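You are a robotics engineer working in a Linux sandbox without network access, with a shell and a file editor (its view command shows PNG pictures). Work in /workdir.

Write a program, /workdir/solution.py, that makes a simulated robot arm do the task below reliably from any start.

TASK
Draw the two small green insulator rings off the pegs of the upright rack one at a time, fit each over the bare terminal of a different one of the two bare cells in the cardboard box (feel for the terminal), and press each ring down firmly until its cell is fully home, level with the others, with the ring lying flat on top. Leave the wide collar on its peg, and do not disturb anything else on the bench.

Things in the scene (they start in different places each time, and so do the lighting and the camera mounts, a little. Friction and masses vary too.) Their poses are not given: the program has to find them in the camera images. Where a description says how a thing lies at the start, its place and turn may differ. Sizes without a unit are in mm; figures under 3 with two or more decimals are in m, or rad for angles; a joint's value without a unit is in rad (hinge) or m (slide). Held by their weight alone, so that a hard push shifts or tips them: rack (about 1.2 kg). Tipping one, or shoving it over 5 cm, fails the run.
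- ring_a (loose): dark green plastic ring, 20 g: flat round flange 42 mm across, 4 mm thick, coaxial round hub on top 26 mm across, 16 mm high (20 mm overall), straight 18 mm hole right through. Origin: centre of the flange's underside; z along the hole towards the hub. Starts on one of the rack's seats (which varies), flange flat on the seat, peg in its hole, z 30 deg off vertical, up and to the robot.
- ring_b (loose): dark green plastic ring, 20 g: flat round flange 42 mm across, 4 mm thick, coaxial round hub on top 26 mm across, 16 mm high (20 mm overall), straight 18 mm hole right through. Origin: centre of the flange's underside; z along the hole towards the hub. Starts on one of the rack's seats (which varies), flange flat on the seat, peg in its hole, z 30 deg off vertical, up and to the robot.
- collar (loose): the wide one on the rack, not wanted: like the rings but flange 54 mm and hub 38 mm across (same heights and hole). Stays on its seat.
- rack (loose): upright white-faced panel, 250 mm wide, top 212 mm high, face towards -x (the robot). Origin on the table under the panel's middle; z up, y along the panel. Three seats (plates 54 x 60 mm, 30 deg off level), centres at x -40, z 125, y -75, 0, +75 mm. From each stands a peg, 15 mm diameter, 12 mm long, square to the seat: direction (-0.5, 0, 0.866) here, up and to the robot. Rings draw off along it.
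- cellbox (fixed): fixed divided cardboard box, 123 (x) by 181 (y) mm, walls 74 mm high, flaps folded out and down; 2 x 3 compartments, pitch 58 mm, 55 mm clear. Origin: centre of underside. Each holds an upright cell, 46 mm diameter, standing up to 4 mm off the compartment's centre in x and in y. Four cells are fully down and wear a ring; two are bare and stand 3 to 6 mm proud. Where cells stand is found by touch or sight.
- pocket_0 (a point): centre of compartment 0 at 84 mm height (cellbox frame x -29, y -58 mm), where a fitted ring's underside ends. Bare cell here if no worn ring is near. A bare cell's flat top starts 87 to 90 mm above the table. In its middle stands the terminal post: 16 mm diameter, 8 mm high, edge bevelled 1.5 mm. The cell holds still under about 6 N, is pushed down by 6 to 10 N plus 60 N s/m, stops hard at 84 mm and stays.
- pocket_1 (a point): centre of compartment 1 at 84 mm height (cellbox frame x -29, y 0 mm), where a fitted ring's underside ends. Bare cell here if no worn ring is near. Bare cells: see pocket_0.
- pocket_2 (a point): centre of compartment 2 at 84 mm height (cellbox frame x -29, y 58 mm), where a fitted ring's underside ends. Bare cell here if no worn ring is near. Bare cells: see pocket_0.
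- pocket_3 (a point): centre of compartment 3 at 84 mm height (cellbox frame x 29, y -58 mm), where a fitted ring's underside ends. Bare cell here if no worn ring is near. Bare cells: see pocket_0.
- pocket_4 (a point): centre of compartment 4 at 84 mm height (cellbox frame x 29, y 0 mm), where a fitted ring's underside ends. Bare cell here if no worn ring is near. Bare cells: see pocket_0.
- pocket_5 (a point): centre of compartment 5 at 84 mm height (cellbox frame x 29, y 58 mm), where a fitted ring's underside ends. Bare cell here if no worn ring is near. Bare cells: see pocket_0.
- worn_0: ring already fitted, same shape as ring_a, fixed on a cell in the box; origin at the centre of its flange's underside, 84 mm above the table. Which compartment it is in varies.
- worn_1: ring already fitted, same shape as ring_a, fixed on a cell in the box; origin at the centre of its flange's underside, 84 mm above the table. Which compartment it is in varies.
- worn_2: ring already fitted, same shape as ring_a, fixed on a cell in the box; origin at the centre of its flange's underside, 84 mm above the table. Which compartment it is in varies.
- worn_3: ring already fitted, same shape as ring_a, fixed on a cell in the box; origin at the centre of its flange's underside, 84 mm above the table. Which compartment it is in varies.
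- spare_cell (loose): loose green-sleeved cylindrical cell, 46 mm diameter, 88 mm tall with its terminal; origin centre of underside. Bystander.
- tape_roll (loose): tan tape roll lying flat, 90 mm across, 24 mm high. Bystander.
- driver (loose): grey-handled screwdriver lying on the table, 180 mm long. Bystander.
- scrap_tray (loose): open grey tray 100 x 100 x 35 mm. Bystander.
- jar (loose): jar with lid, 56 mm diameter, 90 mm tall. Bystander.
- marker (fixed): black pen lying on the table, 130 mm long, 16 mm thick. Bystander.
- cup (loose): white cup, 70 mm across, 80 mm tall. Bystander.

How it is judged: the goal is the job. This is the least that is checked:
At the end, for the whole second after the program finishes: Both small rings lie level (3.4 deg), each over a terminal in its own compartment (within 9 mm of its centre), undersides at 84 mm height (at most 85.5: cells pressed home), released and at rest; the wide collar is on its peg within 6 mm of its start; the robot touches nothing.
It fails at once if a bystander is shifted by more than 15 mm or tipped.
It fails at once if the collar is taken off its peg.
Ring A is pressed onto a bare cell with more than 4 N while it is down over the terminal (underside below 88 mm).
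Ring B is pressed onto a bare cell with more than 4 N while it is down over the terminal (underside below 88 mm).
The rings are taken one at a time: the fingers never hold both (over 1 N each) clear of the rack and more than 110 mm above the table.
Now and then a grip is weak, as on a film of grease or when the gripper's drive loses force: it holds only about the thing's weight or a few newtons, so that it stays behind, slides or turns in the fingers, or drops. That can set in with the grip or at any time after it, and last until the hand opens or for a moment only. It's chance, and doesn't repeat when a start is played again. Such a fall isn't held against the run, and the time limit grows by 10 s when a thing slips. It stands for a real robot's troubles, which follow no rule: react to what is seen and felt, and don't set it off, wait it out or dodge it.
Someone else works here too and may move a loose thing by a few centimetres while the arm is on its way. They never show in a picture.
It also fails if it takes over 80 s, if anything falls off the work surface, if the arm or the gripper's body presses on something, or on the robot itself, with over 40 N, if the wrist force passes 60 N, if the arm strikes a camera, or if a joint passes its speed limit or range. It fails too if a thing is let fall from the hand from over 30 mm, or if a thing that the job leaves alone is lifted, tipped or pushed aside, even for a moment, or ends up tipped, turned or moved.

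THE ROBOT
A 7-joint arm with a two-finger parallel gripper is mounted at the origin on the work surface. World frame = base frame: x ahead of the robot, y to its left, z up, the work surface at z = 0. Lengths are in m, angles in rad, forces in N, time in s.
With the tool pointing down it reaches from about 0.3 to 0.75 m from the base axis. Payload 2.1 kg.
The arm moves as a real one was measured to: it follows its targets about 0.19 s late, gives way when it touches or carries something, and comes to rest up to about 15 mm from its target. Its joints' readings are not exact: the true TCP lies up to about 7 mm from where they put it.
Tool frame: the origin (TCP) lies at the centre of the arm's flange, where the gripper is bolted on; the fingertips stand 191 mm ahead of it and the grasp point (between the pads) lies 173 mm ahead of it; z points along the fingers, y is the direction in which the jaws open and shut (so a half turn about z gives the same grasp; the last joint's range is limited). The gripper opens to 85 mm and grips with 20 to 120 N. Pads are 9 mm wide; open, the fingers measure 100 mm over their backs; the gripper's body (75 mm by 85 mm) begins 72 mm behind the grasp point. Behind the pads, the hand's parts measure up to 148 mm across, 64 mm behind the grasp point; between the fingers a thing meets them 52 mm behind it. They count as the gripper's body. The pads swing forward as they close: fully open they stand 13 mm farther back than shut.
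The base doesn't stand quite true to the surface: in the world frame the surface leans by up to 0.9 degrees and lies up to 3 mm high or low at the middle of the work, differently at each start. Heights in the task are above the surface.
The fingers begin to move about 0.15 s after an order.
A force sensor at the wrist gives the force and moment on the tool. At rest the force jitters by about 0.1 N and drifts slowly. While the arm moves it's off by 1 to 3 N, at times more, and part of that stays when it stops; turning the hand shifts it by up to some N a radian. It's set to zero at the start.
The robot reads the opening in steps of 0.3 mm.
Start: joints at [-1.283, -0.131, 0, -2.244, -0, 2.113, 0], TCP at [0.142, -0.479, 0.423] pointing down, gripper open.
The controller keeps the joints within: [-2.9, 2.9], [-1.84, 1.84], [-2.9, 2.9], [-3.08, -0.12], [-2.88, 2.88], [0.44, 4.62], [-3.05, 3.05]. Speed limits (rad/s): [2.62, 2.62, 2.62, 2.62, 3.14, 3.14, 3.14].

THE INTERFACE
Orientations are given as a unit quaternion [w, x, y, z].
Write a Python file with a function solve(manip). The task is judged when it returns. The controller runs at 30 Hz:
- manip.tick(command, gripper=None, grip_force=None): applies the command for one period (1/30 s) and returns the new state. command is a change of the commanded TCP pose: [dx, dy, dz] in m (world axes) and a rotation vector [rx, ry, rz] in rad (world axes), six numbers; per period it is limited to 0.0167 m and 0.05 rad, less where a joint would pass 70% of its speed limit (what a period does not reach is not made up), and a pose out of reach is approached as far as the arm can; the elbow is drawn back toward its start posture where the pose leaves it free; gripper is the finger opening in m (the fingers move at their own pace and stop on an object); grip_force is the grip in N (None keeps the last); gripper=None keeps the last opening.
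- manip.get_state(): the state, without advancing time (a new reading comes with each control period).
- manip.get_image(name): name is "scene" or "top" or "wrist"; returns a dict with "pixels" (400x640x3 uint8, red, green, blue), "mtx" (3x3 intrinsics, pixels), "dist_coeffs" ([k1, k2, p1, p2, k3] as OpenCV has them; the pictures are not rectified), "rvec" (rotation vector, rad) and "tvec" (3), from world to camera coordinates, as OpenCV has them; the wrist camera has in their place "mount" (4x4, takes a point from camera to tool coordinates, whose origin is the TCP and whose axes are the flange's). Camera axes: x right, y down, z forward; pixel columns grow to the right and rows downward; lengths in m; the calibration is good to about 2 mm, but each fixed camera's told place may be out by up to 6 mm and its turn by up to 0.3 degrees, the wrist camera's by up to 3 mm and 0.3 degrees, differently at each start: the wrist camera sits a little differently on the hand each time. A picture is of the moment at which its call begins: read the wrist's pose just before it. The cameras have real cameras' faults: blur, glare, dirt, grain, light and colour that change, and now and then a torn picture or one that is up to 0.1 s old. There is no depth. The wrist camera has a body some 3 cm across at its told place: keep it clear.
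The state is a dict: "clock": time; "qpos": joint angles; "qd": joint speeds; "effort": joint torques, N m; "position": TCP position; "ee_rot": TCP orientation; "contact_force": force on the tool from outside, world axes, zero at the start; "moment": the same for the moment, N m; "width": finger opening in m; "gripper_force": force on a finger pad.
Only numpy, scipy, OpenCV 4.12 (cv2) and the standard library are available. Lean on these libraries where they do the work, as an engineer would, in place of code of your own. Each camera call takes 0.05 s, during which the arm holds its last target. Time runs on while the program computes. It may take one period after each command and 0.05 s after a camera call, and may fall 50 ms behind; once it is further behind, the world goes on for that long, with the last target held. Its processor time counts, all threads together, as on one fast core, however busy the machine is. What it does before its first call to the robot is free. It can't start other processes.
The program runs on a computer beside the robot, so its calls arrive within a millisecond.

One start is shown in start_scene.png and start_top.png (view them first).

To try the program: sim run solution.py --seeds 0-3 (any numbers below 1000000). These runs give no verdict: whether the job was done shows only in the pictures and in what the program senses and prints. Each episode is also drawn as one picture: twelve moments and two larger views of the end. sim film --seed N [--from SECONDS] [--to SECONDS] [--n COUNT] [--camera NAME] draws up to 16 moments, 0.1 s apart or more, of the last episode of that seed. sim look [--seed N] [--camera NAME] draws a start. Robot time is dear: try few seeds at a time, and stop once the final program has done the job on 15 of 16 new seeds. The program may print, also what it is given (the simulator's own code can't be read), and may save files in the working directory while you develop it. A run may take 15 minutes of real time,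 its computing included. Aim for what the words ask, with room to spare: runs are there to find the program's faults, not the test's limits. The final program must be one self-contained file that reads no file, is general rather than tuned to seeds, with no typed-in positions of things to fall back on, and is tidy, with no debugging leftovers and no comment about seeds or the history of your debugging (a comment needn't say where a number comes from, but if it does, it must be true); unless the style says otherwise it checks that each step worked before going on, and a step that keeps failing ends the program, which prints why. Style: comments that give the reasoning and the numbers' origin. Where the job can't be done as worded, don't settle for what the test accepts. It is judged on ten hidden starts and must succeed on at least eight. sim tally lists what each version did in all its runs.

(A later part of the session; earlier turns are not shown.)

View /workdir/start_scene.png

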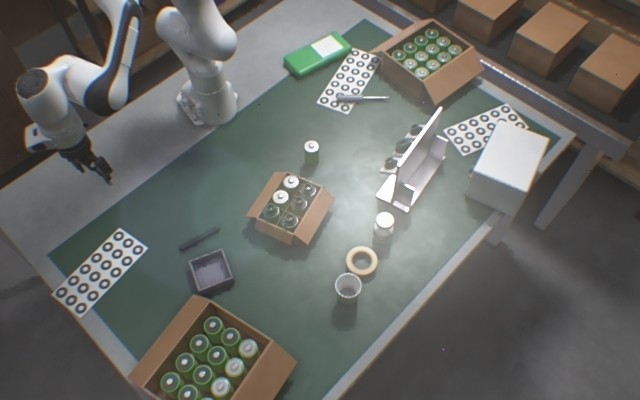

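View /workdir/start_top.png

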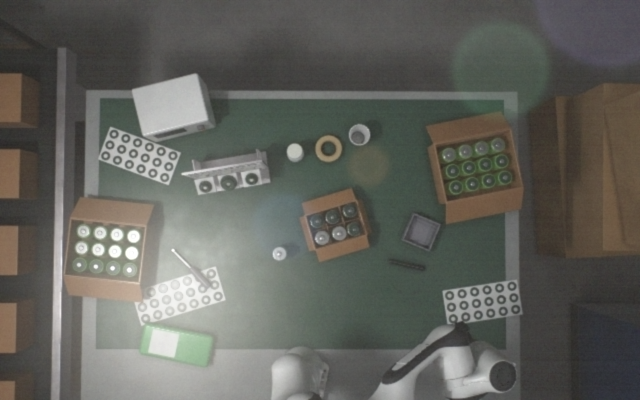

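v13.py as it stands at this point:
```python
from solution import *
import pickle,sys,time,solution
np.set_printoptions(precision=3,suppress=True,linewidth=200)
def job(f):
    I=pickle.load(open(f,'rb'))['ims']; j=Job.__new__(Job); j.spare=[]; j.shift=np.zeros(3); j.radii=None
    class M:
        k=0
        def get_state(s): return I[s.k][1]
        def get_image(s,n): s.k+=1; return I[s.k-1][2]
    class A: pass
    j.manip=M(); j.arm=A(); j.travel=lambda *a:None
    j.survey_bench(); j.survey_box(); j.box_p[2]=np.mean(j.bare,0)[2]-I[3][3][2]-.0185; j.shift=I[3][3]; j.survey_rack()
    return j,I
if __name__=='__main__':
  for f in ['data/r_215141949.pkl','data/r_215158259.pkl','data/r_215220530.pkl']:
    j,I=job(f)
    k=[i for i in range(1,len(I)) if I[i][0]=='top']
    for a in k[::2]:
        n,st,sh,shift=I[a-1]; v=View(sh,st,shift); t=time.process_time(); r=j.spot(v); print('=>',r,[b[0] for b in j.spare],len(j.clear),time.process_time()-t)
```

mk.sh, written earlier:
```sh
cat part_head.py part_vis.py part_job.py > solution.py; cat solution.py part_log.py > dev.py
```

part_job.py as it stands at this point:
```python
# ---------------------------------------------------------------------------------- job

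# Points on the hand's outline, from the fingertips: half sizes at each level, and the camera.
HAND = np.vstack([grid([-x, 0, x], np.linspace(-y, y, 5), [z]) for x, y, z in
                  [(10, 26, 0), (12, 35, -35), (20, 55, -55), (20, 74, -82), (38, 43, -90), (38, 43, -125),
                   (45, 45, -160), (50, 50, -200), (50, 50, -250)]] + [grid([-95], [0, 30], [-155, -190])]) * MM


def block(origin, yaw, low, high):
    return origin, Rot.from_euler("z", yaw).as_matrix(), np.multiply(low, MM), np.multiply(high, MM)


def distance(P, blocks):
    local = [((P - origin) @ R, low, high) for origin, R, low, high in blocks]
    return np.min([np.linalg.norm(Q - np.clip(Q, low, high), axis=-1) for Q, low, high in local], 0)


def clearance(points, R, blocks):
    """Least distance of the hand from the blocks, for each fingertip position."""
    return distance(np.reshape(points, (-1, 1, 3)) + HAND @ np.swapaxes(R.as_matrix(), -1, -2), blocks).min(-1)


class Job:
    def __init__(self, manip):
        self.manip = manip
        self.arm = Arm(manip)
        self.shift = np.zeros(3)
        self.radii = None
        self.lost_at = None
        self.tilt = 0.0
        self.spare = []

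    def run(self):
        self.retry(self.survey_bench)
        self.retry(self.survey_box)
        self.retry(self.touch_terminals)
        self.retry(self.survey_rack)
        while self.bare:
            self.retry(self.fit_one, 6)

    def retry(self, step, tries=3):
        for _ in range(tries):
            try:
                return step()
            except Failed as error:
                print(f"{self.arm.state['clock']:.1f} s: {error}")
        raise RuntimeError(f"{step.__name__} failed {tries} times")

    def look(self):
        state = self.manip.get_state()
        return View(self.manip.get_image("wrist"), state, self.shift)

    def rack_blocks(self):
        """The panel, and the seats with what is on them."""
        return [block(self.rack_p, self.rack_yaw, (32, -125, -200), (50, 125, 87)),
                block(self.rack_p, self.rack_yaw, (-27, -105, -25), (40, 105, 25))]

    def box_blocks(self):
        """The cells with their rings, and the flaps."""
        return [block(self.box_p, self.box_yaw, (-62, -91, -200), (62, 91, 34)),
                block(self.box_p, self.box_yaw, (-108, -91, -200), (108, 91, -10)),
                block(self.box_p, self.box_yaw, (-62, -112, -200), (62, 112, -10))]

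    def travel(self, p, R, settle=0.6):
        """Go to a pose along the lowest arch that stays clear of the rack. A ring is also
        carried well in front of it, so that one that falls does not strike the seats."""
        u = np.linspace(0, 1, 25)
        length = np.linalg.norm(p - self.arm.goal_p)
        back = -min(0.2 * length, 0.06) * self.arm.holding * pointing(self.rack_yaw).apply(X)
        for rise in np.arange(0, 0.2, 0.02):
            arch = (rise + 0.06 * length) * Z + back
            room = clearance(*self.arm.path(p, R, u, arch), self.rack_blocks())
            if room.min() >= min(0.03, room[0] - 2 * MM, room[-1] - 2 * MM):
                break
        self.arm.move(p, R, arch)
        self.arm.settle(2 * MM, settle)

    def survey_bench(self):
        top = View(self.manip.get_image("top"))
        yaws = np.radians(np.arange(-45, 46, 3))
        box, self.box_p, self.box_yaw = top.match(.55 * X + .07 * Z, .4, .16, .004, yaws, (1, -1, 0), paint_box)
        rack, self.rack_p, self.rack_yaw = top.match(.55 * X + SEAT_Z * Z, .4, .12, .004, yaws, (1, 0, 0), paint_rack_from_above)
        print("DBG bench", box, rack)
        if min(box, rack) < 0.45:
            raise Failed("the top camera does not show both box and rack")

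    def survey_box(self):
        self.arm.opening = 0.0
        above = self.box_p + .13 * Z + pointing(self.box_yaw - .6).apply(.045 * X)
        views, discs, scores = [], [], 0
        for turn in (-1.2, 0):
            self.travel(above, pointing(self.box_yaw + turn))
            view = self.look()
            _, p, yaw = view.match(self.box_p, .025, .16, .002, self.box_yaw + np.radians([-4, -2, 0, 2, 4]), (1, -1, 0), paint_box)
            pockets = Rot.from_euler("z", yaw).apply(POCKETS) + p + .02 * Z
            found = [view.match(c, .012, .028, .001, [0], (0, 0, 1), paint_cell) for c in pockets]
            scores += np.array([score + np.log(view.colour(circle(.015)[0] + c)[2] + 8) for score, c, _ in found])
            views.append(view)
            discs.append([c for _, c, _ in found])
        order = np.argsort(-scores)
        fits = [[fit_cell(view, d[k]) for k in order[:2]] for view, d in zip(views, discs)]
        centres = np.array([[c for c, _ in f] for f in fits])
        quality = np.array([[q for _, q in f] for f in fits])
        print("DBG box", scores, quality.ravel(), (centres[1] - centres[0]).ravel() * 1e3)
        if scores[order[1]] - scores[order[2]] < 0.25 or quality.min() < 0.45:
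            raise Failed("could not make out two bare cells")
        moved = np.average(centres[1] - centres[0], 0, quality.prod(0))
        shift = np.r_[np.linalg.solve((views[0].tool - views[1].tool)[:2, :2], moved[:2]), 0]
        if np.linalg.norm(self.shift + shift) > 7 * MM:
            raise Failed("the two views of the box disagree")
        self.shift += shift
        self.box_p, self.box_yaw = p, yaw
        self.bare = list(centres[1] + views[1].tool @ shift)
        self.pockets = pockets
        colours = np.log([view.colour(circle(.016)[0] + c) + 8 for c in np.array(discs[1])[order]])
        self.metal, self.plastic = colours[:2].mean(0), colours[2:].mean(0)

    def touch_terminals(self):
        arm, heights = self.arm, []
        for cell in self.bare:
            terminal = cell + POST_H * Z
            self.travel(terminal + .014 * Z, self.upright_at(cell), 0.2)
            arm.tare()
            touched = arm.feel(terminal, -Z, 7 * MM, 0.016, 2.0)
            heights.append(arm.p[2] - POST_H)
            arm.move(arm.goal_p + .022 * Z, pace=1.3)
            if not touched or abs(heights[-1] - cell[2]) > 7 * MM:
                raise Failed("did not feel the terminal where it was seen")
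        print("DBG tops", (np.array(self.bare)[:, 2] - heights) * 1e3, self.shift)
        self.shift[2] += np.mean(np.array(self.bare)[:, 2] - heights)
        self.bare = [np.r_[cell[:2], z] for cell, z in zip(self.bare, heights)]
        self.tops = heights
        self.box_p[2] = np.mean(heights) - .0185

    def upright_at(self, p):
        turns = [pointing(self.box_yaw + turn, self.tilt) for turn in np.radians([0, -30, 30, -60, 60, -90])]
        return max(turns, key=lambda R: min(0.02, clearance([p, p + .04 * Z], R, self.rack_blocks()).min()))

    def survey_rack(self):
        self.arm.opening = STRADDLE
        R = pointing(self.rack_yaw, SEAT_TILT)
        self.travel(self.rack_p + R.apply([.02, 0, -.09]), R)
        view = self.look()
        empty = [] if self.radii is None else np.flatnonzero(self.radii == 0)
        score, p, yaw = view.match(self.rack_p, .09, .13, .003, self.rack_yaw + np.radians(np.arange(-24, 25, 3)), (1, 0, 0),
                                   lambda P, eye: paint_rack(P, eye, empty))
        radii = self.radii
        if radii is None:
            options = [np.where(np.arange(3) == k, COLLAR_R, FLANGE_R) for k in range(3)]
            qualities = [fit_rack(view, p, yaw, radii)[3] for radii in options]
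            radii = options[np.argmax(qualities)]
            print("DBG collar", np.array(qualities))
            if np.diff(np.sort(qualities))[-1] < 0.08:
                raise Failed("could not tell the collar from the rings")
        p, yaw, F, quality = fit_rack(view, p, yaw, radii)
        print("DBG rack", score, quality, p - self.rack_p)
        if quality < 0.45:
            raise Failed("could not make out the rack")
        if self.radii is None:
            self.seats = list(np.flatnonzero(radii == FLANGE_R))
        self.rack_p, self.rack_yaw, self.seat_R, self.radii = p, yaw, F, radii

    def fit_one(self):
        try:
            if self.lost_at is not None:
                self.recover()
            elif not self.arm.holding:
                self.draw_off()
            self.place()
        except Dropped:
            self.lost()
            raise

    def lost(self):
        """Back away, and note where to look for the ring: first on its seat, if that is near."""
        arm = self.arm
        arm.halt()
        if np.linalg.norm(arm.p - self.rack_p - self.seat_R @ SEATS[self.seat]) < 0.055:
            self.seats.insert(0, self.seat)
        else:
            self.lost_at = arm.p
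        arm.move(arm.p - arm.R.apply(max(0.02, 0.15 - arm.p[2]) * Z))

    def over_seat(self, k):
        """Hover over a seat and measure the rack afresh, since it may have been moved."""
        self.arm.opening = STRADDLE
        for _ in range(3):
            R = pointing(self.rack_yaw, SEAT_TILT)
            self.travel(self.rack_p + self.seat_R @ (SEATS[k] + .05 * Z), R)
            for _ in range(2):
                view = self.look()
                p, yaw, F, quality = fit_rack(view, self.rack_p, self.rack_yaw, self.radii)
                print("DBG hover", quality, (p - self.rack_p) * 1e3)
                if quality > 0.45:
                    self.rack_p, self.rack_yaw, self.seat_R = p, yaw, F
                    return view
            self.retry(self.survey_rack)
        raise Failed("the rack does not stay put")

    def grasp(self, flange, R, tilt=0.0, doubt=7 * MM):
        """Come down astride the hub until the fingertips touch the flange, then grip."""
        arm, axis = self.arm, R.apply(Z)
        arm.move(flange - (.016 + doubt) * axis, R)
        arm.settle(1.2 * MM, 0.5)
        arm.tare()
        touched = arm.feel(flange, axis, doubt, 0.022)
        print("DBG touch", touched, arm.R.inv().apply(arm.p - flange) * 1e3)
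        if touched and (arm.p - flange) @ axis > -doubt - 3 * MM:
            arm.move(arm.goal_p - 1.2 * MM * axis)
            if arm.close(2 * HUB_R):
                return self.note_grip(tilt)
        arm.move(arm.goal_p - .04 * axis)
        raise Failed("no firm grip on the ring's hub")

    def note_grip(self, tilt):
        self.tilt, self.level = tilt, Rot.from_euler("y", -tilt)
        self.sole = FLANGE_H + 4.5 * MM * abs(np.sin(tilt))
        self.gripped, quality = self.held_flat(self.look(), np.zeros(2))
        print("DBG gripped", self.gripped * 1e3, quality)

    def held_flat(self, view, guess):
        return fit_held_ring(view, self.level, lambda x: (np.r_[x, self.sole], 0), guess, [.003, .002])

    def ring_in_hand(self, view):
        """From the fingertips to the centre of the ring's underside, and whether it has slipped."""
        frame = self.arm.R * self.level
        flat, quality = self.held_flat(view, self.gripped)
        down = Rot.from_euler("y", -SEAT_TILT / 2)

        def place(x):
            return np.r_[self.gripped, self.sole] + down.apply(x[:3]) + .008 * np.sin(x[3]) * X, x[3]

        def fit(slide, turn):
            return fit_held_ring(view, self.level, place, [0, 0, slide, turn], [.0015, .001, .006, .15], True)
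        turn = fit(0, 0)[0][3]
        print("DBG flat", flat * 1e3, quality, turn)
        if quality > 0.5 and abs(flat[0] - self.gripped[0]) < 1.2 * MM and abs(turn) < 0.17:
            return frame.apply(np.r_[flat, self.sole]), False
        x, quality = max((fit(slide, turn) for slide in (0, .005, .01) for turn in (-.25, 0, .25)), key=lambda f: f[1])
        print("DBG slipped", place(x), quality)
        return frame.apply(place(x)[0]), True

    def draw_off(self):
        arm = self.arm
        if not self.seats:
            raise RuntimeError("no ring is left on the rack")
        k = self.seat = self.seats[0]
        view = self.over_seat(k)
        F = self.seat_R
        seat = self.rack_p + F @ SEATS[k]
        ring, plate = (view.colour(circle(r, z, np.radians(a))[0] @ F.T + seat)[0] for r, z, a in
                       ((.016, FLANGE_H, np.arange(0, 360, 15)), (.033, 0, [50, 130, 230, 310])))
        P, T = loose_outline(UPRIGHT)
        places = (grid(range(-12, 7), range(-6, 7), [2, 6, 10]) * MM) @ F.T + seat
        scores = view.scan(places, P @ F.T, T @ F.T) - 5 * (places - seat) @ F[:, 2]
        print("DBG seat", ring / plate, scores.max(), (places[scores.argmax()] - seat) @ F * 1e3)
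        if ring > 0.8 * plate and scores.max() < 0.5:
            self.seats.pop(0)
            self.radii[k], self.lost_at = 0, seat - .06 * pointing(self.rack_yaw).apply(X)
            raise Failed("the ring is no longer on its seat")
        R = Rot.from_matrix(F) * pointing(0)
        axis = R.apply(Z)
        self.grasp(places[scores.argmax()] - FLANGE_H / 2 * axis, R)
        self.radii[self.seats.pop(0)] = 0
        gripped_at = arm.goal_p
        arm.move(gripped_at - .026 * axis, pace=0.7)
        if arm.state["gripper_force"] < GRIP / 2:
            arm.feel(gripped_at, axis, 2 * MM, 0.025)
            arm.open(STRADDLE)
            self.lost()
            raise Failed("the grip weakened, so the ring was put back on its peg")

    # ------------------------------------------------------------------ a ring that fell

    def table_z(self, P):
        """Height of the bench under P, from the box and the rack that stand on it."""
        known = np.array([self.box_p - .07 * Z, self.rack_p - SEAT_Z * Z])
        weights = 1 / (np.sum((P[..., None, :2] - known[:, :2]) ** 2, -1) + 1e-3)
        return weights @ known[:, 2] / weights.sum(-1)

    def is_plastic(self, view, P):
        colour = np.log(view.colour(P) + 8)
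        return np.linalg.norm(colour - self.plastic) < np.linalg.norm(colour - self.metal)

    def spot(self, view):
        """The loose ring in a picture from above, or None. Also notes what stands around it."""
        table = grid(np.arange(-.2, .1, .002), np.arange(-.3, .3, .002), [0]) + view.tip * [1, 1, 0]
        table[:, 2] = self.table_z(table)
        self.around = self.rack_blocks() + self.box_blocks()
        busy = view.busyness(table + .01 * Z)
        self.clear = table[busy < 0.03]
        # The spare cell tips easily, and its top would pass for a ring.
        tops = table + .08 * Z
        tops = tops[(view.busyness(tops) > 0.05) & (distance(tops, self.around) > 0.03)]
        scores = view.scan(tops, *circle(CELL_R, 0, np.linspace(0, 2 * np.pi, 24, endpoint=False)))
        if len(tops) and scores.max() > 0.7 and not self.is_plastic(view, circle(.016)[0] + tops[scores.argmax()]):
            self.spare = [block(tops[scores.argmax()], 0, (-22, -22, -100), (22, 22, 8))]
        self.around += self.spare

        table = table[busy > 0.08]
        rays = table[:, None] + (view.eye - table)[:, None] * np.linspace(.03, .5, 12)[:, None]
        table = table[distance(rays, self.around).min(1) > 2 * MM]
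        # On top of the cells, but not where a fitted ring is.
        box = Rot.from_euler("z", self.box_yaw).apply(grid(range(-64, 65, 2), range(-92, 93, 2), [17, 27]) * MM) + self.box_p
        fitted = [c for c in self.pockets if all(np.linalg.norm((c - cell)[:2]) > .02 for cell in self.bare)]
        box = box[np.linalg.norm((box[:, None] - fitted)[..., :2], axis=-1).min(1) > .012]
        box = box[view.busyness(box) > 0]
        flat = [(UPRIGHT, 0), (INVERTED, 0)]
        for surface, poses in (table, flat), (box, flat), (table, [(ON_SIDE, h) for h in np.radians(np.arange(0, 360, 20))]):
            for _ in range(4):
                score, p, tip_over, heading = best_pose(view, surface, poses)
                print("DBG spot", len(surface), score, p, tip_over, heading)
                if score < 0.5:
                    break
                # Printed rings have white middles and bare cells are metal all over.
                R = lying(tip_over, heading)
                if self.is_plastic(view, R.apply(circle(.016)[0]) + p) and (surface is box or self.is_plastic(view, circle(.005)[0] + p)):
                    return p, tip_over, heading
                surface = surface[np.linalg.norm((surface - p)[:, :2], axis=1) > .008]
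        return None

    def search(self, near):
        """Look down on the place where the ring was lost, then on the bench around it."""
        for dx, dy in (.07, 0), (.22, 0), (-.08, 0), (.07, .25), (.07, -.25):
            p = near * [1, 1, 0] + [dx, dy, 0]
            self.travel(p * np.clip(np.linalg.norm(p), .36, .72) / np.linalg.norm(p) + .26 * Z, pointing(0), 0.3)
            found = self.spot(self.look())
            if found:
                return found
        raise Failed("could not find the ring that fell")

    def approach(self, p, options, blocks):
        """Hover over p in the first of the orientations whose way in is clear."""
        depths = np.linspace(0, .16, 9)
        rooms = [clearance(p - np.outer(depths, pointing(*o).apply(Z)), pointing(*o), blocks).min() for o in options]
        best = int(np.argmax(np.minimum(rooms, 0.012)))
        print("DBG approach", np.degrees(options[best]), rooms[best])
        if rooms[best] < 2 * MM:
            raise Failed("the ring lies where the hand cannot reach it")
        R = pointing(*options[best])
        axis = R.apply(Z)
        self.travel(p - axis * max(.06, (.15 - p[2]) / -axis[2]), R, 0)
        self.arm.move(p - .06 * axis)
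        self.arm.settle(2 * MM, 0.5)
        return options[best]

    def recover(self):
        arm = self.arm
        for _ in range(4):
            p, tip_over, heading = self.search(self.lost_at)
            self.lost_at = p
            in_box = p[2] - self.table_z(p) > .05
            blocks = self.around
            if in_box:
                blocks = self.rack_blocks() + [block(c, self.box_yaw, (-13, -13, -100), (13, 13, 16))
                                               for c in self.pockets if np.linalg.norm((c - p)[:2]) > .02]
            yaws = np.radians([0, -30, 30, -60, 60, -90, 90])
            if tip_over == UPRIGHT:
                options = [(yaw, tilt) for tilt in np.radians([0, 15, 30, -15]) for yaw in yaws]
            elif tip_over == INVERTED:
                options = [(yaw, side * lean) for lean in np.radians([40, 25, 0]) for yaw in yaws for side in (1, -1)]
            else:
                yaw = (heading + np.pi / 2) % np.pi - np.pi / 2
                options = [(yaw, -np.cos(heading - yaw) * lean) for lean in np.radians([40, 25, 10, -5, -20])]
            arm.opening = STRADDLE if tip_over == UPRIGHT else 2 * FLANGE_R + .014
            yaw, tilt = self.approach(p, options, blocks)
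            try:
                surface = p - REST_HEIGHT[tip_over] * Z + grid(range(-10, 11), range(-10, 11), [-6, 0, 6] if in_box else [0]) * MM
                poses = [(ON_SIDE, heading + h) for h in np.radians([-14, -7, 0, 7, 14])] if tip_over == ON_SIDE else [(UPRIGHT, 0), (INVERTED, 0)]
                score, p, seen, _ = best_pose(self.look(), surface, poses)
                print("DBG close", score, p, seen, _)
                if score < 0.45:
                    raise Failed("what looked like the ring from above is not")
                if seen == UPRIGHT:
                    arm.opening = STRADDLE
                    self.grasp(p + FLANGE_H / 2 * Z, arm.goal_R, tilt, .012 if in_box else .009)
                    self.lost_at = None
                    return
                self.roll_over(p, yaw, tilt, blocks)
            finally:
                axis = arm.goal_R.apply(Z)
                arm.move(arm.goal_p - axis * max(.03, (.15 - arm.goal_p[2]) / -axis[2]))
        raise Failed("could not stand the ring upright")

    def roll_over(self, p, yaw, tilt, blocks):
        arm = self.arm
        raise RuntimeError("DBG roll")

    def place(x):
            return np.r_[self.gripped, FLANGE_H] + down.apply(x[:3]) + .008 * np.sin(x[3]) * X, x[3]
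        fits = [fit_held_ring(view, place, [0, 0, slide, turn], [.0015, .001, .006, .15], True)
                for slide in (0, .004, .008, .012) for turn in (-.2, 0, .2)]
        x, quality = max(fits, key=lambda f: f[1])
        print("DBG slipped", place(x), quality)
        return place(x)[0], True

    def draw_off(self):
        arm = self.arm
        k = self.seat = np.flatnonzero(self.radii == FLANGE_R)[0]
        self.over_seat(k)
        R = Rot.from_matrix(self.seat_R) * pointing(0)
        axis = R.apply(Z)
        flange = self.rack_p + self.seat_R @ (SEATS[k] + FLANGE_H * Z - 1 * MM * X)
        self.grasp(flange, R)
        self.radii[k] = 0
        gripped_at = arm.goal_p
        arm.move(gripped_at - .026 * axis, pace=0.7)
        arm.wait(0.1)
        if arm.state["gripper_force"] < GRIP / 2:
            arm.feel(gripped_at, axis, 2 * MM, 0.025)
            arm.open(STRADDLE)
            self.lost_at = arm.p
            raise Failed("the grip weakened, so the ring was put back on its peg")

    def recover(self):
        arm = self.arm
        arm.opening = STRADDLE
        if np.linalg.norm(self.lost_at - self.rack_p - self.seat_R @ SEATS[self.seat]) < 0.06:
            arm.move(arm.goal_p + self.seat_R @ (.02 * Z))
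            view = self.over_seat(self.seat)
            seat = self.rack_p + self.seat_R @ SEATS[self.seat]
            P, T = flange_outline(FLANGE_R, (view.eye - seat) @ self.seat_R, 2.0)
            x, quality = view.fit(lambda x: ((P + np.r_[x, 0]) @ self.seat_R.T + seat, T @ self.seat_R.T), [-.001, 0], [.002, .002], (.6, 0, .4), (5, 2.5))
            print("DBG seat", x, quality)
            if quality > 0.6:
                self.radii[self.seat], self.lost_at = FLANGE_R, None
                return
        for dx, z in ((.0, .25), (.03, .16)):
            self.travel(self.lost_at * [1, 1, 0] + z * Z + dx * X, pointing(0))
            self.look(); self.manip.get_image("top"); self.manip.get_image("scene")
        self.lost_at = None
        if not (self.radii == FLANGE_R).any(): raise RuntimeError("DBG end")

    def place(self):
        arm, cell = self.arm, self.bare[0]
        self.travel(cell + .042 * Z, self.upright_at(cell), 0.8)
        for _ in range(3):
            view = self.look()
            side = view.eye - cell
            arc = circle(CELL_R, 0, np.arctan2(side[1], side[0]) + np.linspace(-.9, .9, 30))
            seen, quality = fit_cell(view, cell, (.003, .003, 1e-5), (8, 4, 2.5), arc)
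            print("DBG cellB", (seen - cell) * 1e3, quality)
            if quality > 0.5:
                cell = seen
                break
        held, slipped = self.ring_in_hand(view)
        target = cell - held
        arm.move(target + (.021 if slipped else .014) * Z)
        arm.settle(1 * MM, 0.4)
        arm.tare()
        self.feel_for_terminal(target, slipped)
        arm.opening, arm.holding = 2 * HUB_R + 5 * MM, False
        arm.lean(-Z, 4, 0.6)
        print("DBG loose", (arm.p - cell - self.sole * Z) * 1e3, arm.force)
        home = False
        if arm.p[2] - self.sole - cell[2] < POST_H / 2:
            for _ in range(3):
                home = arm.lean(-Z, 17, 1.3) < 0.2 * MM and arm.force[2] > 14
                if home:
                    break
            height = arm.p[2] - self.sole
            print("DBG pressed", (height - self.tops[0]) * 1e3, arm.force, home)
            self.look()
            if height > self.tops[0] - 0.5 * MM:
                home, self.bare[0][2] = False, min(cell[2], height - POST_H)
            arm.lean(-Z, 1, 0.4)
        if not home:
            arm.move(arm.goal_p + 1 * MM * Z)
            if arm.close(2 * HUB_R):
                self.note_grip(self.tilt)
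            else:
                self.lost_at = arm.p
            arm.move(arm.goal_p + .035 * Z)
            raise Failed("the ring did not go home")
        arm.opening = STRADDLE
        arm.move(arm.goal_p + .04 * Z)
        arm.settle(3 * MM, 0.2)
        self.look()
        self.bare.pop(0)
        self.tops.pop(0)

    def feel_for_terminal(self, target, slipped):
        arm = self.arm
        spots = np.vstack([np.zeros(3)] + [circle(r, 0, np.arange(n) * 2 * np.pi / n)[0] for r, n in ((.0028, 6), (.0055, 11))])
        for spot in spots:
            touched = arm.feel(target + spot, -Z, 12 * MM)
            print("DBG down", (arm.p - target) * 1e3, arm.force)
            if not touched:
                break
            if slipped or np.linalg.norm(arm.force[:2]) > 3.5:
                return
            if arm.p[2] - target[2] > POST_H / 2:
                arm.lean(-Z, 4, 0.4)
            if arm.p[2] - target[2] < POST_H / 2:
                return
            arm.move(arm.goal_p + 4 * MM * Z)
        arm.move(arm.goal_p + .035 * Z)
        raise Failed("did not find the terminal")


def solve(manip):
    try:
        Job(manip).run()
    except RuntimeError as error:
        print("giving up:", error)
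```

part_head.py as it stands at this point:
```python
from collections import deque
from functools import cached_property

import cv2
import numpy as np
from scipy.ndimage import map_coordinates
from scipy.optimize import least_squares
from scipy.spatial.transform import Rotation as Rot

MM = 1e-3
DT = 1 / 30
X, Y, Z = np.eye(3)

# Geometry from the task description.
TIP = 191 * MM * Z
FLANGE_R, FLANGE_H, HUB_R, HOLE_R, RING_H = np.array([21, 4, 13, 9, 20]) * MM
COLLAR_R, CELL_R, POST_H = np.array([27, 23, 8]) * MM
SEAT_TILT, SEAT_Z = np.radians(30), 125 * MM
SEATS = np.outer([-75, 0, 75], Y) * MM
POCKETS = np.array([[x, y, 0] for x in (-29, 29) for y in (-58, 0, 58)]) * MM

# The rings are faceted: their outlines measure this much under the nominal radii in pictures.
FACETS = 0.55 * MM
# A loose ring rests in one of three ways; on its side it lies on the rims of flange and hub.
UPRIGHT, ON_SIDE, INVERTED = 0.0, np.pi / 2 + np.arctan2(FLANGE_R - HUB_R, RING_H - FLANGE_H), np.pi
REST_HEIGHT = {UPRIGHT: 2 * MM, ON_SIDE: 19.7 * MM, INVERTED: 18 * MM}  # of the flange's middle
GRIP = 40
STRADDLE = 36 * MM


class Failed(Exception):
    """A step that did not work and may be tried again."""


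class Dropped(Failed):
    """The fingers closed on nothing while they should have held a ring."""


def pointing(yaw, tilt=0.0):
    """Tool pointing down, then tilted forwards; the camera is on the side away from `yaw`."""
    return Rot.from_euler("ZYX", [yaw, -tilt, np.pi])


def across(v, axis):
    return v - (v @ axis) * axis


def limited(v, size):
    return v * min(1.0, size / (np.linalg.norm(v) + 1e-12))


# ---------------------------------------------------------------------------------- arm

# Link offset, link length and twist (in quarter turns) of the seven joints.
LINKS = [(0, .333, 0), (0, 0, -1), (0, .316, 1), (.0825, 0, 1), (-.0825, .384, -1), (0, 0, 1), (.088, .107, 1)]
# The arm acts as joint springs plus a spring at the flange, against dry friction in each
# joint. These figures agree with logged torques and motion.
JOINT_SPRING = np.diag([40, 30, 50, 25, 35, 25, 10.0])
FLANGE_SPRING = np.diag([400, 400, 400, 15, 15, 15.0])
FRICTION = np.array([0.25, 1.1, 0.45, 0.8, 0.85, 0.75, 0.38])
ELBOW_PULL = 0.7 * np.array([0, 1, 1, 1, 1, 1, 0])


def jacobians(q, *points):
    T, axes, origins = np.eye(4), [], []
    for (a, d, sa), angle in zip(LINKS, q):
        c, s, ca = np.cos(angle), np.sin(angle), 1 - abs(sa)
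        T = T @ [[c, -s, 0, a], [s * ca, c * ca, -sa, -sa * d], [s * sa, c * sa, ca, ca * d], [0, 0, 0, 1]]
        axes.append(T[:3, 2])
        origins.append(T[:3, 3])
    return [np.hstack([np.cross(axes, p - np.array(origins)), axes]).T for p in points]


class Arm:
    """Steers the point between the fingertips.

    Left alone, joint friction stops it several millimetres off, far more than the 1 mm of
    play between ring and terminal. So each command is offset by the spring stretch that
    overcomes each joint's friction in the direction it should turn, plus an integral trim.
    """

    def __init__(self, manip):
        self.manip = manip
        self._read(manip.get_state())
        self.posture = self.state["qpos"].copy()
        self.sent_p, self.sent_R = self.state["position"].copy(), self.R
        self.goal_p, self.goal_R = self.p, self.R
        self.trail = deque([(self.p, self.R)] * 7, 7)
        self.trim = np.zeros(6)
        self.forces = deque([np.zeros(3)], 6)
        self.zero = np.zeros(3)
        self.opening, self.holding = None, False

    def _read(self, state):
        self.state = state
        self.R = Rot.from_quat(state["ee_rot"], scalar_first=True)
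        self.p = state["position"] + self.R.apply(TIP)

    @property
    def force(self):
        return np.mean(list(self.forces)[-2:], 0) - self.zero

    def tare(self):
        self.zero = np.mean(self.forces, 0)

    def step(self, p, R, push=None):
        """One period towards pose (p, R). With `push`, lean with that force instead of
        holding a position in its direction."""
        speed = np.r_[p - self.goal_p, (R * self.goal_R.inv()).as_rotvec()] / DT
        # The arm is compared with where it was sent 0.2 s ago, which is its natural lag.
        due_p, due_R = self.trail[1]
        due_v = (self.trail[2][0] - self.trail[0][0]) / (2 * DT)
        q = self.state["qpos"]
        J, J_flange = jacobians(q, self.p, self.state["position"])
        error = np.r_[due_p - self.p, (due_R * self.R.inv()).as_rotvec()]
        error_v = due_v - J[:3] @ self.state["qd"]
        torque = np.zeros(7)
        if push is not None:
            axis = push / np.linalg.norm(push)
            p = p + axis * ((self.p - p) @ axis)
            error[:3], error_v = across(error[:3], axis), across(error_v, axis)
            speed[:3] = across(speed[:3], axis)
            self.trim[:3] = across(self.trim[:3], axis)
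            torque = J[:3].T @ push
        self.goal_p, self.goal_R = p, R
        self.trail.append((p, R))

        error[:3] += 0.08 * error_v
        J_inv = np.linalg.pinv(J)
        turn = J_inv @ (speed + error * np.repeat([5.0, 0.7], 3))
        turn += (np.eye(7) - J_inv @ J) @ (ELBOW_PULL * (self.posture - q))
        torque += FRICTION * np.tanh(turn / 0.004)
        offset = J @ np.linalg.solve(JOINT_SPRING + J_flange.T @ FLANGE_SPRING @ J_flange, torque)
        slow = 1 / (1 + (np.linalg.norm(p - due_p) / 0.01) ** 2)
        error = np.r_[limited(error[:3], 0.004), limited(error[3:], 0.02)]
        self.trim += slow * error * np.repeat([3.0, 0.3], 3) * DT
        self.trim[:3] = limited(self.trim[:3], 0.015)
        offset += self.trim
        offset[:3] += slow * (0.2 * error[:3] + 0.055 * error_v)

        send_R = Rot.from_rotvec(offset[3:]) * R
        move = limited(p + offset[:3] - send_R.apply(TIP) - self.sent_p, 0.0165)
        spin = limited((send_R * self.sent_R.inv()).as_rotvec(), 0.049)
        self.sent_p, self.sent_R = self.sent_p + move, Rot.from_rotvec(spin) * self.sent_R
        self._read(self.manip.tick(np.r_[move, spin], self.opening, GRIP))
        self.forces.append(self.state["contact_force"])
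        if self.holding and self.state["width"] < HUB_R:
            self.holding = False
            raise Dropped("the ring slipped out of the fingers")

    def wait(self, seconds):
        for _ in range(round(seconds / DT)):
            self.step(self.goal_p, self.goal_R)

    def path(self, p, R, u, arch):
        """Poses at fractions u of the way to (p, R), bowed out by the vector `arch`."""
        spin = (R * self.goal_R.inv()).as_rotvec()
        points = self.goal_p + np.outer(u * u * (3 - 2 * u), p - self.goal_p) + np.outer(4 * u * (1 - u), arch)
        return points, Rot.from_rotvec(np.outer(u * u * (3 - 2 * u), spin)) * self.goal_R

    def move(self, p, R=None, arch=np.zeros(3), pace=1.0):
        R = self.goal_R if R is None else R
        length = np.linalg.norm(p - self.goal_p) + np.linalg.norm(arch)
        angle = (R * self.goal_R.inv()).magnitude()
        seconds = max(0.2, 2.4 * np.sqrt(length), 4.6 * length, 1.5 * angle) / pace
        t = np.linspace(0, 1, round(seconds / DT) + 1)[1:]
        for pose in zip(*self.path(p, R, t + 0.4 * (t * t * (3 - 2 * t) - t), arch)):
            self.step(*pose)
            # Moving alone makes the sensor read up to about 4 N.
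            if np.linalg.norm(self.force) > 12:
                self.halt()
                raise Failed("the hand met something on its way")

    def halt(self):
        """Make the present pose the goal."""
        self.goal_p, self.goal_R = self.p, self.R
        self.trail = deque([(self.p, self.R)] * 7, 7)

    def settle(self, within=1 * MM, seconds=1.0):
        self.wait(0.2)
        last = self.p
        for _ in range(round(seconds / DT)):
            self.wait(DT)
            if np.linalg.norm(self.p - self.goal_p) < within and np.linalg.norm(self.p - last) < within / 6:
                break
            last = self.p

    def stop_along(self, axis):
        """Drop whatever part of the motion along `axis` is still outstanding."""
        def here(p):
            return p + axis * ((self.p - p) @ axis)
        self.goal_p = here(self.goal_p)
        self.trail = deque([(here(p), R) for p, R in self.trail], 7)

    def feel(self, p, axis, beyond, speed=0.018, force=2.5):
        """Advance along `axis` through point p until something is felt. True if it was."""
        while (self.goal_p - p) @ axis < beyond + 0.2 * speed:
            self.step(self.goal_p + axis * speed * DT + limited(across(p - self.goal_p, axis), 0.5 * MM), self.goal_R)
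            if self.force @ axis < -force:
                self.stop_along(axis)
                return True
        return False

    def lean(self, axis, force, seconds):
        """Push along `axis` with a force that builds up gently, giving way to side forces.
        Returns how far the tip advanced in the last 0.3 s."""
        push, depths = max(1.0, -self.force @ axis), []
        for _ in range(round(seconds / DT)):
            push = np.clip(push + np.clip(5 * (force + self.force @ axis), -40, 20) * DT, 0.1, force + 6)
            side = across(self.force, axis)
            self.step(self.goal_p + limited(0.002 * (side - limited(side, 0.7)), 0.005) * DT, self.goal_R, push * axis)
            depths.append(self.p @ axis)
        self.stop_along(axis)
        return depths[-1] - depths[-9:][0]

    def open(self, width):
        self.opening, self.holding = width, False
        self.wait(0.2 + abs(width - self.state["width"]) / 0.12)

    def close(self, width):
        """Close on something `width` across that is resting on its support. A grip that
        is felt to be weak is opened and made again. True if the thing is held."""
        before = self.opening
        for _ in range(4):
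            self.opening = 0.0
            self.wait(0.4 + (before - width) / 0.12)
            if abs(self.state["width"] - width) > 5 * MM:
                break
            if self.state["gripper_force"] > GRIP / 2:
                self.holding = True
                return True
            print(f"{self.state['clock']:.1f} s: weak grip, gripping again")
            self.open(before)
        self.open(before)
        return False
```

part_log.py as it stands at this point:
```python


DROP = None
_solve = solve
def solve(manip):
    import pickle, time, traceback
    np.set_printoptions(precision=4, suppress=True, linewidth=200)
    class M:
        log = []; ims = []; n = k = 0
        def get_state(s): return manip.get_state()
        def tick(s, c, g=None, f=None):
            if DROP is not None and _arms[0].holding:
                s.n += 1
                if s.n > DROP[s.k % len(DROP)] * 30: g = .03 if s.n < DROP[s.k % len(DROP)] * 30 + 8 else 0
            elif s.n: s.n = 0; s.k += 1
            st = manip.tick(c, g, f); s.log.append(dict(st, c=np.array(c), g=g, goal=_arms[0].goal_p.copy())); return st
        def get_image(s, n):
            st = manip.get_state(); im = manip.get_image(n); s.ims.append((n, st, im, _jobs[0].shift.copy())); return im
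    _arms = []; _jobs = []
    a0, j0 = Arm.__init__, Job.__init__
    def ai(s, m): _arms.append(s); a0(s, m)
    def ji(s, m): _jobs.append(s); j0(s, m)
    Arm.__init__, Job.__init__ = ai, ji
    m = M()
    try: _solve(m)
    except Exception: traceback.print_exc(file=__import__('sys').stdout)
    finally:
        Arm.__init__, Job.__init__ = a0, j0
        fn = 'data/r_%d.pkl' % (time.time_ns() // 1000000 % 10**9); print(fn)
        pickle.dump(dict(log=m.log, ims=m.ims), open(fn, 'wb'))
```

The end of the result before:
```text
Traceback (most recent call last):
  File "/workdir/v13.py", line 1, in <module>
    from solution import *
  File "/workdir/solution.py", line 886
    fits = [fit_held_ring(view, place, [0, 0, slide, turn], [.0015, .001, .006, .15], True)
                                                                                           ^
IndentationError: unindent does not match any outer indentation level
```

```bash
cd /workdir; python3 - <<'E'
s=open('part_job.py').read()
a=s.index('raise RuntimeError("DBG roll")\n\n')+len('raise RuntimeError("DBG roll")\n\n'); b=s.index("    def place(self):")
open('part_job.py','w').write(s[:a]+s[b:])
E
wc -l part_*; grep -n "def " part_job.py; sh mk.sh; OMP_NUM_THREADS=1 python3 v13.py | grep -v -E "bench|DBG box|collar|rack"
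```

```text
  237 part_head.py
  460 part_job.py
   30 part_log.py
  258 part_vis.py
  985 total
9:def block(origin, yaw, low, high):
13:def distance(P, blocks):
18:def clearance(points, R, blocks):
24:    def __init__(self, manip):
33:    def run(self):
41:    def retry(self, step, tries=3):
49:    def look(self):
53:    def rack_blocks(self):
58:    def box_blocks(self):
64:    def travel(self, p, R, settle=0.6):
78:    def survey_bench(self):
87:    def survey_box(self):
118:    def touch_terminals(self):
135:    def upright_at(self, p):
139:    def survey_rack(self):
163:    def fit_one(self):
174:    def lost(self):
184:    def over_seat(self, k):
200:    def grasp(self, flange, R, tilt=0.0, doubt=7 * MM):
215:    def note_grip(self, tilt):
221:    def held_flat(self, view, guess):
224:    def ring_in_hand(self, view):
230:        def place(x):
233:        def fit(slide, turn):
243:    def draw_off(self):
275:    def table_z(self, P):
281:    def is_plastic(self, view, P):
285:    def spot(self, view):
322:    def search(self, near):
332:    def approach(self, p, options, blocks):
347:    def recover(self):
385:    def roll_over(self, p, yaw, tilt, blocks):
389:    def place(self):
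437:    def feel_for_terminal(self, target, slipped):
456:def solve(manip):
DBG spot 9746 0.6312091917227408 [0.521 0.238 0.002] 0.0 0
=> (array([0.521, 0.238, 0.002]), 0.0, 0) [array([0.411, 0.044, 0.081])] 24455 0.33868823000000003
DBG spot 10096 0.7342069245613215 [0.525 0.235 0.002] 0.0 0
=> (array([0.525, 0.235, 0.002]), 0.0, 0) [array([0.413, 0.041, 0.081])] 21374 0.3268001920000001
DBG spot 10915 0.679692494127497 [ 0.365 -0.04   0.008] 0.0 0
=> (array([ 0.365, -0.04 ,  0.008]), 0.0, 0) [] 14826 0.4032178580000001
DBG spot 8356 0.6637148213621389 [0.569 0.112 0.007] 0.0 0
=> (array([0.569, 0.112, 0.007]), 0.0, 0) [] 25784 0.24360961599999964
DBG spot 7185 0.7896844614087674 [0.494 0.058 0.023] 3.141592653589793 0
=> (array([0.494, 0.058, 0.023]), 3.141592653589793, 0) [array([0.438, 0.034, 0.085])] 15525 0.29224724400000035
DBG spot 12979 0.8935502194815591 [0.497 0.056 0.023] 3.141592653589793 0
DBG spot 12934 0.40070740563498664 [0.645 0.028 0.007] 0.0 0
DBG spot 11226 0.8996672555234039 [ 0.58  -0.26   0.119] 3.141592653589793 0
DBG spot 11134 0.8066644156882523 [ 0.51  -0.165  0.109] 3.141592653589793 0
=> (array([ 0.51 , -0.165,  0.109]), 3.141592653589793, 0) [array([0.438, 0.034, 0.085])] 7530 0.9646123540000002
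```

```bash
cd /workdir; python3 - <<'E'
s=open('part_job.py').read()
s=s.replace("        self.clear = table[busy < 0.03]\n","")
s=s.replace("        table = table[busy > 0.08]\n","        table = self.clutter = table[busy > 0.08]\n")
s=s.replace('''        flat = [(UPRIGHT, 0), (INVERTED, 0)]
        for surface, poses in (table, flat), (box, flat), (table, [(ON_SIDE, h) for h in np.radians(np.arange(0, 360, 20))]):''','''        on_side = [(ON_SIDE, heading) for heading in np.radians(np.arange(0, 360, 20))]
        for surface, poses, radius in (table, LEVEL_POSES, .005), (box, LEVEL_POSES[:1], .016), (table, on_side, .007):''')
s=s.replace('''                R = lying(tip_over, heading)
                if self.is_plastic(view, R.apply(circle(.016)[0]) + p) and (surface is box or self.is_plastic(view, circle(.005)[0] + p)):
''','''                if self.is_plastic(view, circle(radius, (tip_over == UPRIGHT) * (radius < .01) * .018)[0] + p):
''')
a=s.index("    def search(self"); b=s.index("    def place(self):")
s=s[:a]+'''    def search(self, near):
        """Look down on the place where the ring was lost, then on the bench around it."""
        def look_down(p):
            p = p * [1, 1, 0] + .07 * X
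            self.travel(p * np.clip(np.linalg.norm(p), .36, .72) / np.linalg.norm(p) + .26 * Z, pointing(0), 0.3)
            return self.spot(self.look())
        for step in np.array([[0, 0, 0], [.15, 0, 0], [-.15, 0, 0], [0, .25, 0], [0, -.25, 0]]):
            found = look_down(near + step)
            if found and np.linalg.norm((found[0] - near - step)[:2]) > 0.09:
                # Near the picture's edge, what stands next to the ring may be out of sight.
                found = look_down(found[0])
            if found:
                return found
        raise Failed("could not find the ring that fell")

    def recover(self):
        arm = self.arm
        for _ in range(5):
            p, tip_over, heading = self.search(self.lost_at)
            self.lost_at = p
            in_box = p[2] - self.table_z(p) > .05
            blocks = self.around
            if in_box:
                blocks = self.rack_blocks() + [block(c, self.box_yaw, (-13, -13, -100), (13, 13, 16))
                                               for c in self.pockets if np.linalg.norm((c - p)[:2]) > .02]
            yaws = np.radians([0, -30, 30, -60, 60, -90, 90])
            if tip_over == UPRIGHT:
                options = [(yaw, 1, lean) for lean in (0, 15, 30, -15) for yaw in yaws]
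            elif tip_over == INVERTED:
                options = [(yaw, side, lean) for lean in (40, 25, 10) for yaw in yaws for side in (1, -1)]
            else:
                yaw = (heading + np.pi / 2) % np.pi - np.pi / 2
                options = [(yaw, -np.cos(heading - yaw), lean) for lean in (40, 25, 10, -5, -20)]
            rooms = [room_to_reach(p, pointing(yaw, side * np.radians(lean)), blocks) for yaw, side, lean in options]
            yaw, side, lean = options[np.argmax(np.minimum(rooms, 0.012))]
            print("DBG approach", np.degrees(yaw), side, lean, max(rooms))
            if max(rooms) < 2 * MM:
                raise Failed("the ring lies where the hand cannot reach it")
            R = pointing(yaw, side * np.radians(lean))
            arm.opening = STRADDLE if tip_over == UPRIGHT else AROUND_FLANGE
            self.travel(backed_off(p, R, .06), R, 0)
            try:
                arm.move(p - R.apply(.06 * Z))
                arm.settle(2 * MM, 0.5)
                surface = p - REST_HEIGHT[tip_over] * Z + grid(range(-10, 11), range(-10, 11), [-6, 0, 6] if in_box else [0]) * MM
                poses = [(ON_SIDE, heading + h) for h in np.radians([-14, -7, 0, 7, 14])] if tip_over == ON_SIDE else LEVEL_POSES
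                score, p, tip_over, _ = best_pose(self.look(), surface, poses)
                print("DBG close", score, p, tip_over, _)
                if score < 0.4:
                    raise Failed("what looked like the ring from above is not")
                if tip_over == UPRIGHT:
                    arm.opening = STRADDLE
                    self.grasp(p + FLANGE_H / 2 * Z, R, side * np.radians(lean), .012 if in_box else .009)
                    self.lost_at = None
                    return
                self.roll_over(p, yaw, side, blocks)
            finally:
                arm.move(backed_off(arm.goal_p, arm.goal_R, .03))
        raise Failed("could not stand the ring upright")

    def roll_over(self, p, yaw, side, blocks):
        """Take the ring by the rim of its flange, swing the hand over to lean the other way and
        set the ring down. That turns it by up to 88 degrees, after which it topples from
        upside down onto its side, or from its side onto its flange."""
        arm, axis = self.arm, self.arm.goal_R.apply(Z)
        arm.opening = AROUND_FLANGE
        arm.move(p - .02 * axis)
        arm.settle(1.2 * MM, 0.4)
        arm.tare()
        if arm.feel(p, axis, 5 * MM, 0.03) and (arm.p - p) @ axis < 0 or not arm.close(2 * FLANGE_R):
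            raise Failed("no firm grip on the ring's flange")
        arm.move(backed_off(arm.goal_p, arm.goal_R, .02, .045 if p[2] < .06 else .15))

        clutter = self.clutter[np.linalg.norm((self.clutter - p)[:, :2], axis=1) > .045]
        spots = p + np.vstack([np.zeros(3)] + [circle(r, 0, np.arange(8) * np.pi / 4)[0] for r in (.04, .08, .13, .18)])
        spots[:, 2] = self.table_z(spots) + .015
        best = (-1,)
        for spot, turn in product(spots, sorted(np.radians(np.arange(-90, 91, 30)), key=lambda a: abs(a - yaw))):
            if best[0] >= 0.015:
                break
            if np.linalg.norm((clutter - spot)[:, :2], axis=1).min(initial=1) > .03 and np.linalg.norm(spot) > .38:
                R = pointing(turn, -side * np.radians(48))
                room = min(room_to_reach(spot, R, self.around), room_to_reach(spot, pointing(turn, side * np.radians(25)), self.around),
                           clearance(*arm.path(spot + .025 * Z, R, np.linspace(.15, 1, 8), .01 * Z), blocks).min())
                best = max(best, (room, spot, R), key=lambda b: b[0])
        print("DBG roll", best[:2])
        if best[0] < 3 * MM:
            best = 0, p, arm.goal_R
        _, spot, R = best
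        self.lost_at = spot
        arm.move(spot + .025 * Z, R, .01 * Z, pace=1.15)
        arm.settle(3 * MM, 0.2)
        arm.tare()
        arm.feel(spot, -Z, .012, 0.028, 2.0)
        arm.open(AROUND_FLANGE)

'''+s[b:]
s=s.replace('''class Job:''','''def room_to_reach(p, R, blocks):
    """Least clearance while the hand comes in to p along its own axis."""
    return clearance(p - np.outer(np.linspace(0, .16, 9), R.apply(Z)), R, blocks).min()


def backed_off(p, R, by, height=0.15):
    """The point back along the hand's axis, at least `by` from p and at least `height` up."""
    axis = R.apply(Z)
    return p - axis * max(by, (height - p[2]) / -axis[2])


class Job:''')
s=s.replace("arm.move(arm.p - arm.R.apply(max(0.02, 0.15 - arm.p[2]) * Z))","arm.move(backed_off(arm.p, arm.R, .02))")
open('part_job.py','w').write(s)
s=open('part_head.py').read()
s=s.replace("STRADDLE = 36 * MM","LEVEL_POSES = [(UPRIGHT, 0), (INVERTED, 0)]\nSTRADDLE = 36 * MM\nAROUND_FLANGE = 56 * MM").replace("import cached_property\n","import cached_property\nfrom itertools import product\n")
open('part_head.py','w').write(s)
s=open('part_log.py').read()
s=s.replace("DROP[s.k % len(DROP)]","(DROP + [99] * 99)[s.k]")
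open('part_log.py','w').write(s)
E
sh mk.sh; OMP_NUM_THREADS=1 python3 v13.py | grep -v -E "bench|DBG box|collar|rack"; sed 's/^DROP = None/DROP = [1.3, 99, 2.45]/' dev.py > devd.py; sim run devd.py --seeds 11;  sed 's/^DROP = None/DROP = [0.7]/' dev.py > devd.py; sim run devd.py --seeds 13
```

```text
DBG spot 9746 0.6312091917227408 [0.521 0.238 0.002] 0.0 0
seed 11: ran (63.36 s, 0.86 s of it while the program computed)
  peaks (forces smoothed over 0.04 s; joint_speed as a share of its limit): {'wrist_N': 19.4, 'joint_speed': 0.56}
  printed:
    DBG bench 0.6288587425613372 0.7698253290749301
    DBG box [10.3199 10.2871 10.1713 12.6426 12.6814 10.2346] [0.8542 0.7917 0.8333 0.7708] [ 0.258   1.8175 -0.1427  0.2661  1.918   0.3696]
    DBG tops [1.2664 1.1323] [-0.0015  0.0007  0.    ]
    DBG collar [0.8362 0.5388 0.5776]
    DBG rack 0.5931351129447153 0.8362068965517241 [ 0.0107  0.008  -0.0002]
    DBG hover 0.8103448275862069 [-0.1423 -0.6112 -0.3852]
    DBG seat 0.3411042 0.7216916411448093 [-2. -0.  2.]
    DBG touch True [ 0.7219 -0.1232  0.0152]
    DBG gripped [0.3948 0.3741] 0.7592592592592593
    19.4 s: the ring slipped out of the fingers
    DBG spot 9629 0.6858557448745427 [0.5166 0.1929 0.0017] 0.0 0
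    DBG approach 0.0 1 15 0.040679503333459335
    DBG close 0.7188026576663696 [0.5116 0.1929 0.0017] 0.0 0
    DBG touch True [0.5029 0.0438 1.0995]
    DBG gripped [-0.3899  0.3761] 0.5925925925925926
    DBG cellB [-1.0058  0.3257 -0.    ] 0.6
    DBG flat [-0.1424  0.2115] 0.6851851851851852 0.014064560416861306
    DBG down [ 0.671  -0.3587 -0.0219] [-0.4848 -0.2195  2.5205]
    DBG loose [ 0.059   1.0916 -1.1291] [-0.0502  0.8842  4.7678]
    DBG pressed -6.700568814627064 [-0.3102  0.5079 17.0913] True
    DBG hover 0.7447916666666666 [-0.1918  0.7003 -1.1774]
    DBG seat 0.30608314 0.6743483950457901 [-2.  0.  2.]
    DBG touch True [ 0.4765 -0.2916 -0.6418]
    DBG gripped [0.2959 0.425 ] 0.6296296296296297
    45.1 s: the ring slipped out of the fingers
    DBG spot 8040 0.741106950465019 [ 0.4887 -0.0876  0.0041] 0.0 0
    DBG approach -90.0 1 0 0.022753541696022214
    DBG close 0.7342244149934439 [ 0.4847 -0.0886  0.0041] 0.0 0
    DBG touch True [ 0.0519 -0.2816  3.1086]
    DBG gripped [-0.7159  0.5546] 0.6296296296296297
    DBG cellB [-0.0713 -0.444  -0.    ] 0.8666666666666667
    DBG flat [-0.1751  0.2918] 0.7962962962962963 -0.00939980425558175
    DBG down [0.3824 0.0927 0.3162] [-0.6935  0.0911  3.1169]
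    DBG loose [ 0.0993  0.8208 -0.9675] [-0.9526  0.7458  5.7162]
    DBG pressed -5.794497582140817 [-0.487   0.5983 16.9613] True
    data/r_215631176.pkl
seed 11 drawn, picture: /workdir/pics/film_26_11.png
1 run
seed 13: ran (35.36 s, 1.84 s of it while the program computed)
  peaks (forces smoothed over 0.04 s; joint_speed as a share of its limit): {'wrist_N': 5.9, 'joint_speed': 0.61}
  printed:
    DBG bench 0.8336297507625725 0.7410291501402709
    DBG box [10.1466 10.1091  9.9631 12.4931 12.5635 10.075 ] [0.8958 0.9792 0.9375 0.875 ] [-2.1721 -0.7318  1.1724 -1.9707 -0.6037  0.6921]
    DBG tops [3.4377 3.2101] [0.0012 0.0015 0.    ]
    DBG collar [0.5259 0.7931 0.5733]
    DBG rack 0.5570695996487606 0.7931034482758621 [0.0004 0.0022 0.0054]
    DBG hover 0.6206896551724138 [ 0.7959 -1.352   0.6036]
    DBG seat 0.30130336 0.8677854065185031 [-2. -0.  2.]
    DBG touch True [0.4062 0.6786 1.5428]
    DBG gripped [1.7497 0.1757] 0.5185185185185185
    19.0 s: the ring slipped out of the fingers
    DBG spot 5716 0.7966804281030037 [0.5103 0.0433 0.0236] 3.141592653589793 0
    DBG approach 29.999999999999996 1 10 0.0023836576178746793
    DBG close 0.8764244734630324 [0.5083 0.0433 0.0236] 3.141592653589793 0
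    DBG roll (np.float64(0.0), array([0.5083, 0.0433, 0.0206]))
    DBG spot 4847 0.7780315642579495 [0.5109 0.0437 0.0236] 3.141592653589793 0
    DBG approach 29.999999999999996 1 10 0.0019141564247404236
    30.9 s: the ring lies where the hand cannot reach it
    DBG spot 4841 0.792137377801076 [0.5112 0.0421 0.0236] 3.141592653589793 0
    DBG approach 29.999999999999996 1 10 0.0014903182269200635
    31.7 s: the ring lies where the hand cannot reach it
    DBG spot 4676 0.7876815529063469 [0.5111 0.042  0.0236] 3.141592653589793 0
    DBG approach 29.999999999999996 1 10 0.0015583195346753967
    32.4 s: the ring lies where the hand cannot reach it
    DBG spot 4642 0.7847801362837278 [0.5111 0.0418 0.0236] 3.141592653589793 0
    DBG approach 29.999999999999996 1 10 0.0015411786256477357
    33.0 s: the ring lies where the hand cannot reach it
    DBG spot 4620 0.7876125413223107 [0.5111 0.0438 0.0236] 3.141592653589793 0
    DBG approach 29.999999999999996 1 10 0.0017277366004508216
    33.8 s: the ring lies where the hand cannot reach it
    giving up: fit_one failed 6 times
    data/r_215693504.pkl
seed 13 drawn, picture: /workdir/pics/film_27_13.png
1 run
Traceback (most recent call last):
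  File "/workdir/v13.py", line 19, in <module>
    n,st,sh,shift=I[a-1]; v=View(sh,st,shift); t=time.process_time(); r=j.spot(v); print('=>',r,[b[0] for b in j.spare],len(j.clear),time.process_time()-t)
                                                                                                                            ^^^^^^^
AttributeError: 'Job' object has no attribute 'clear'
```

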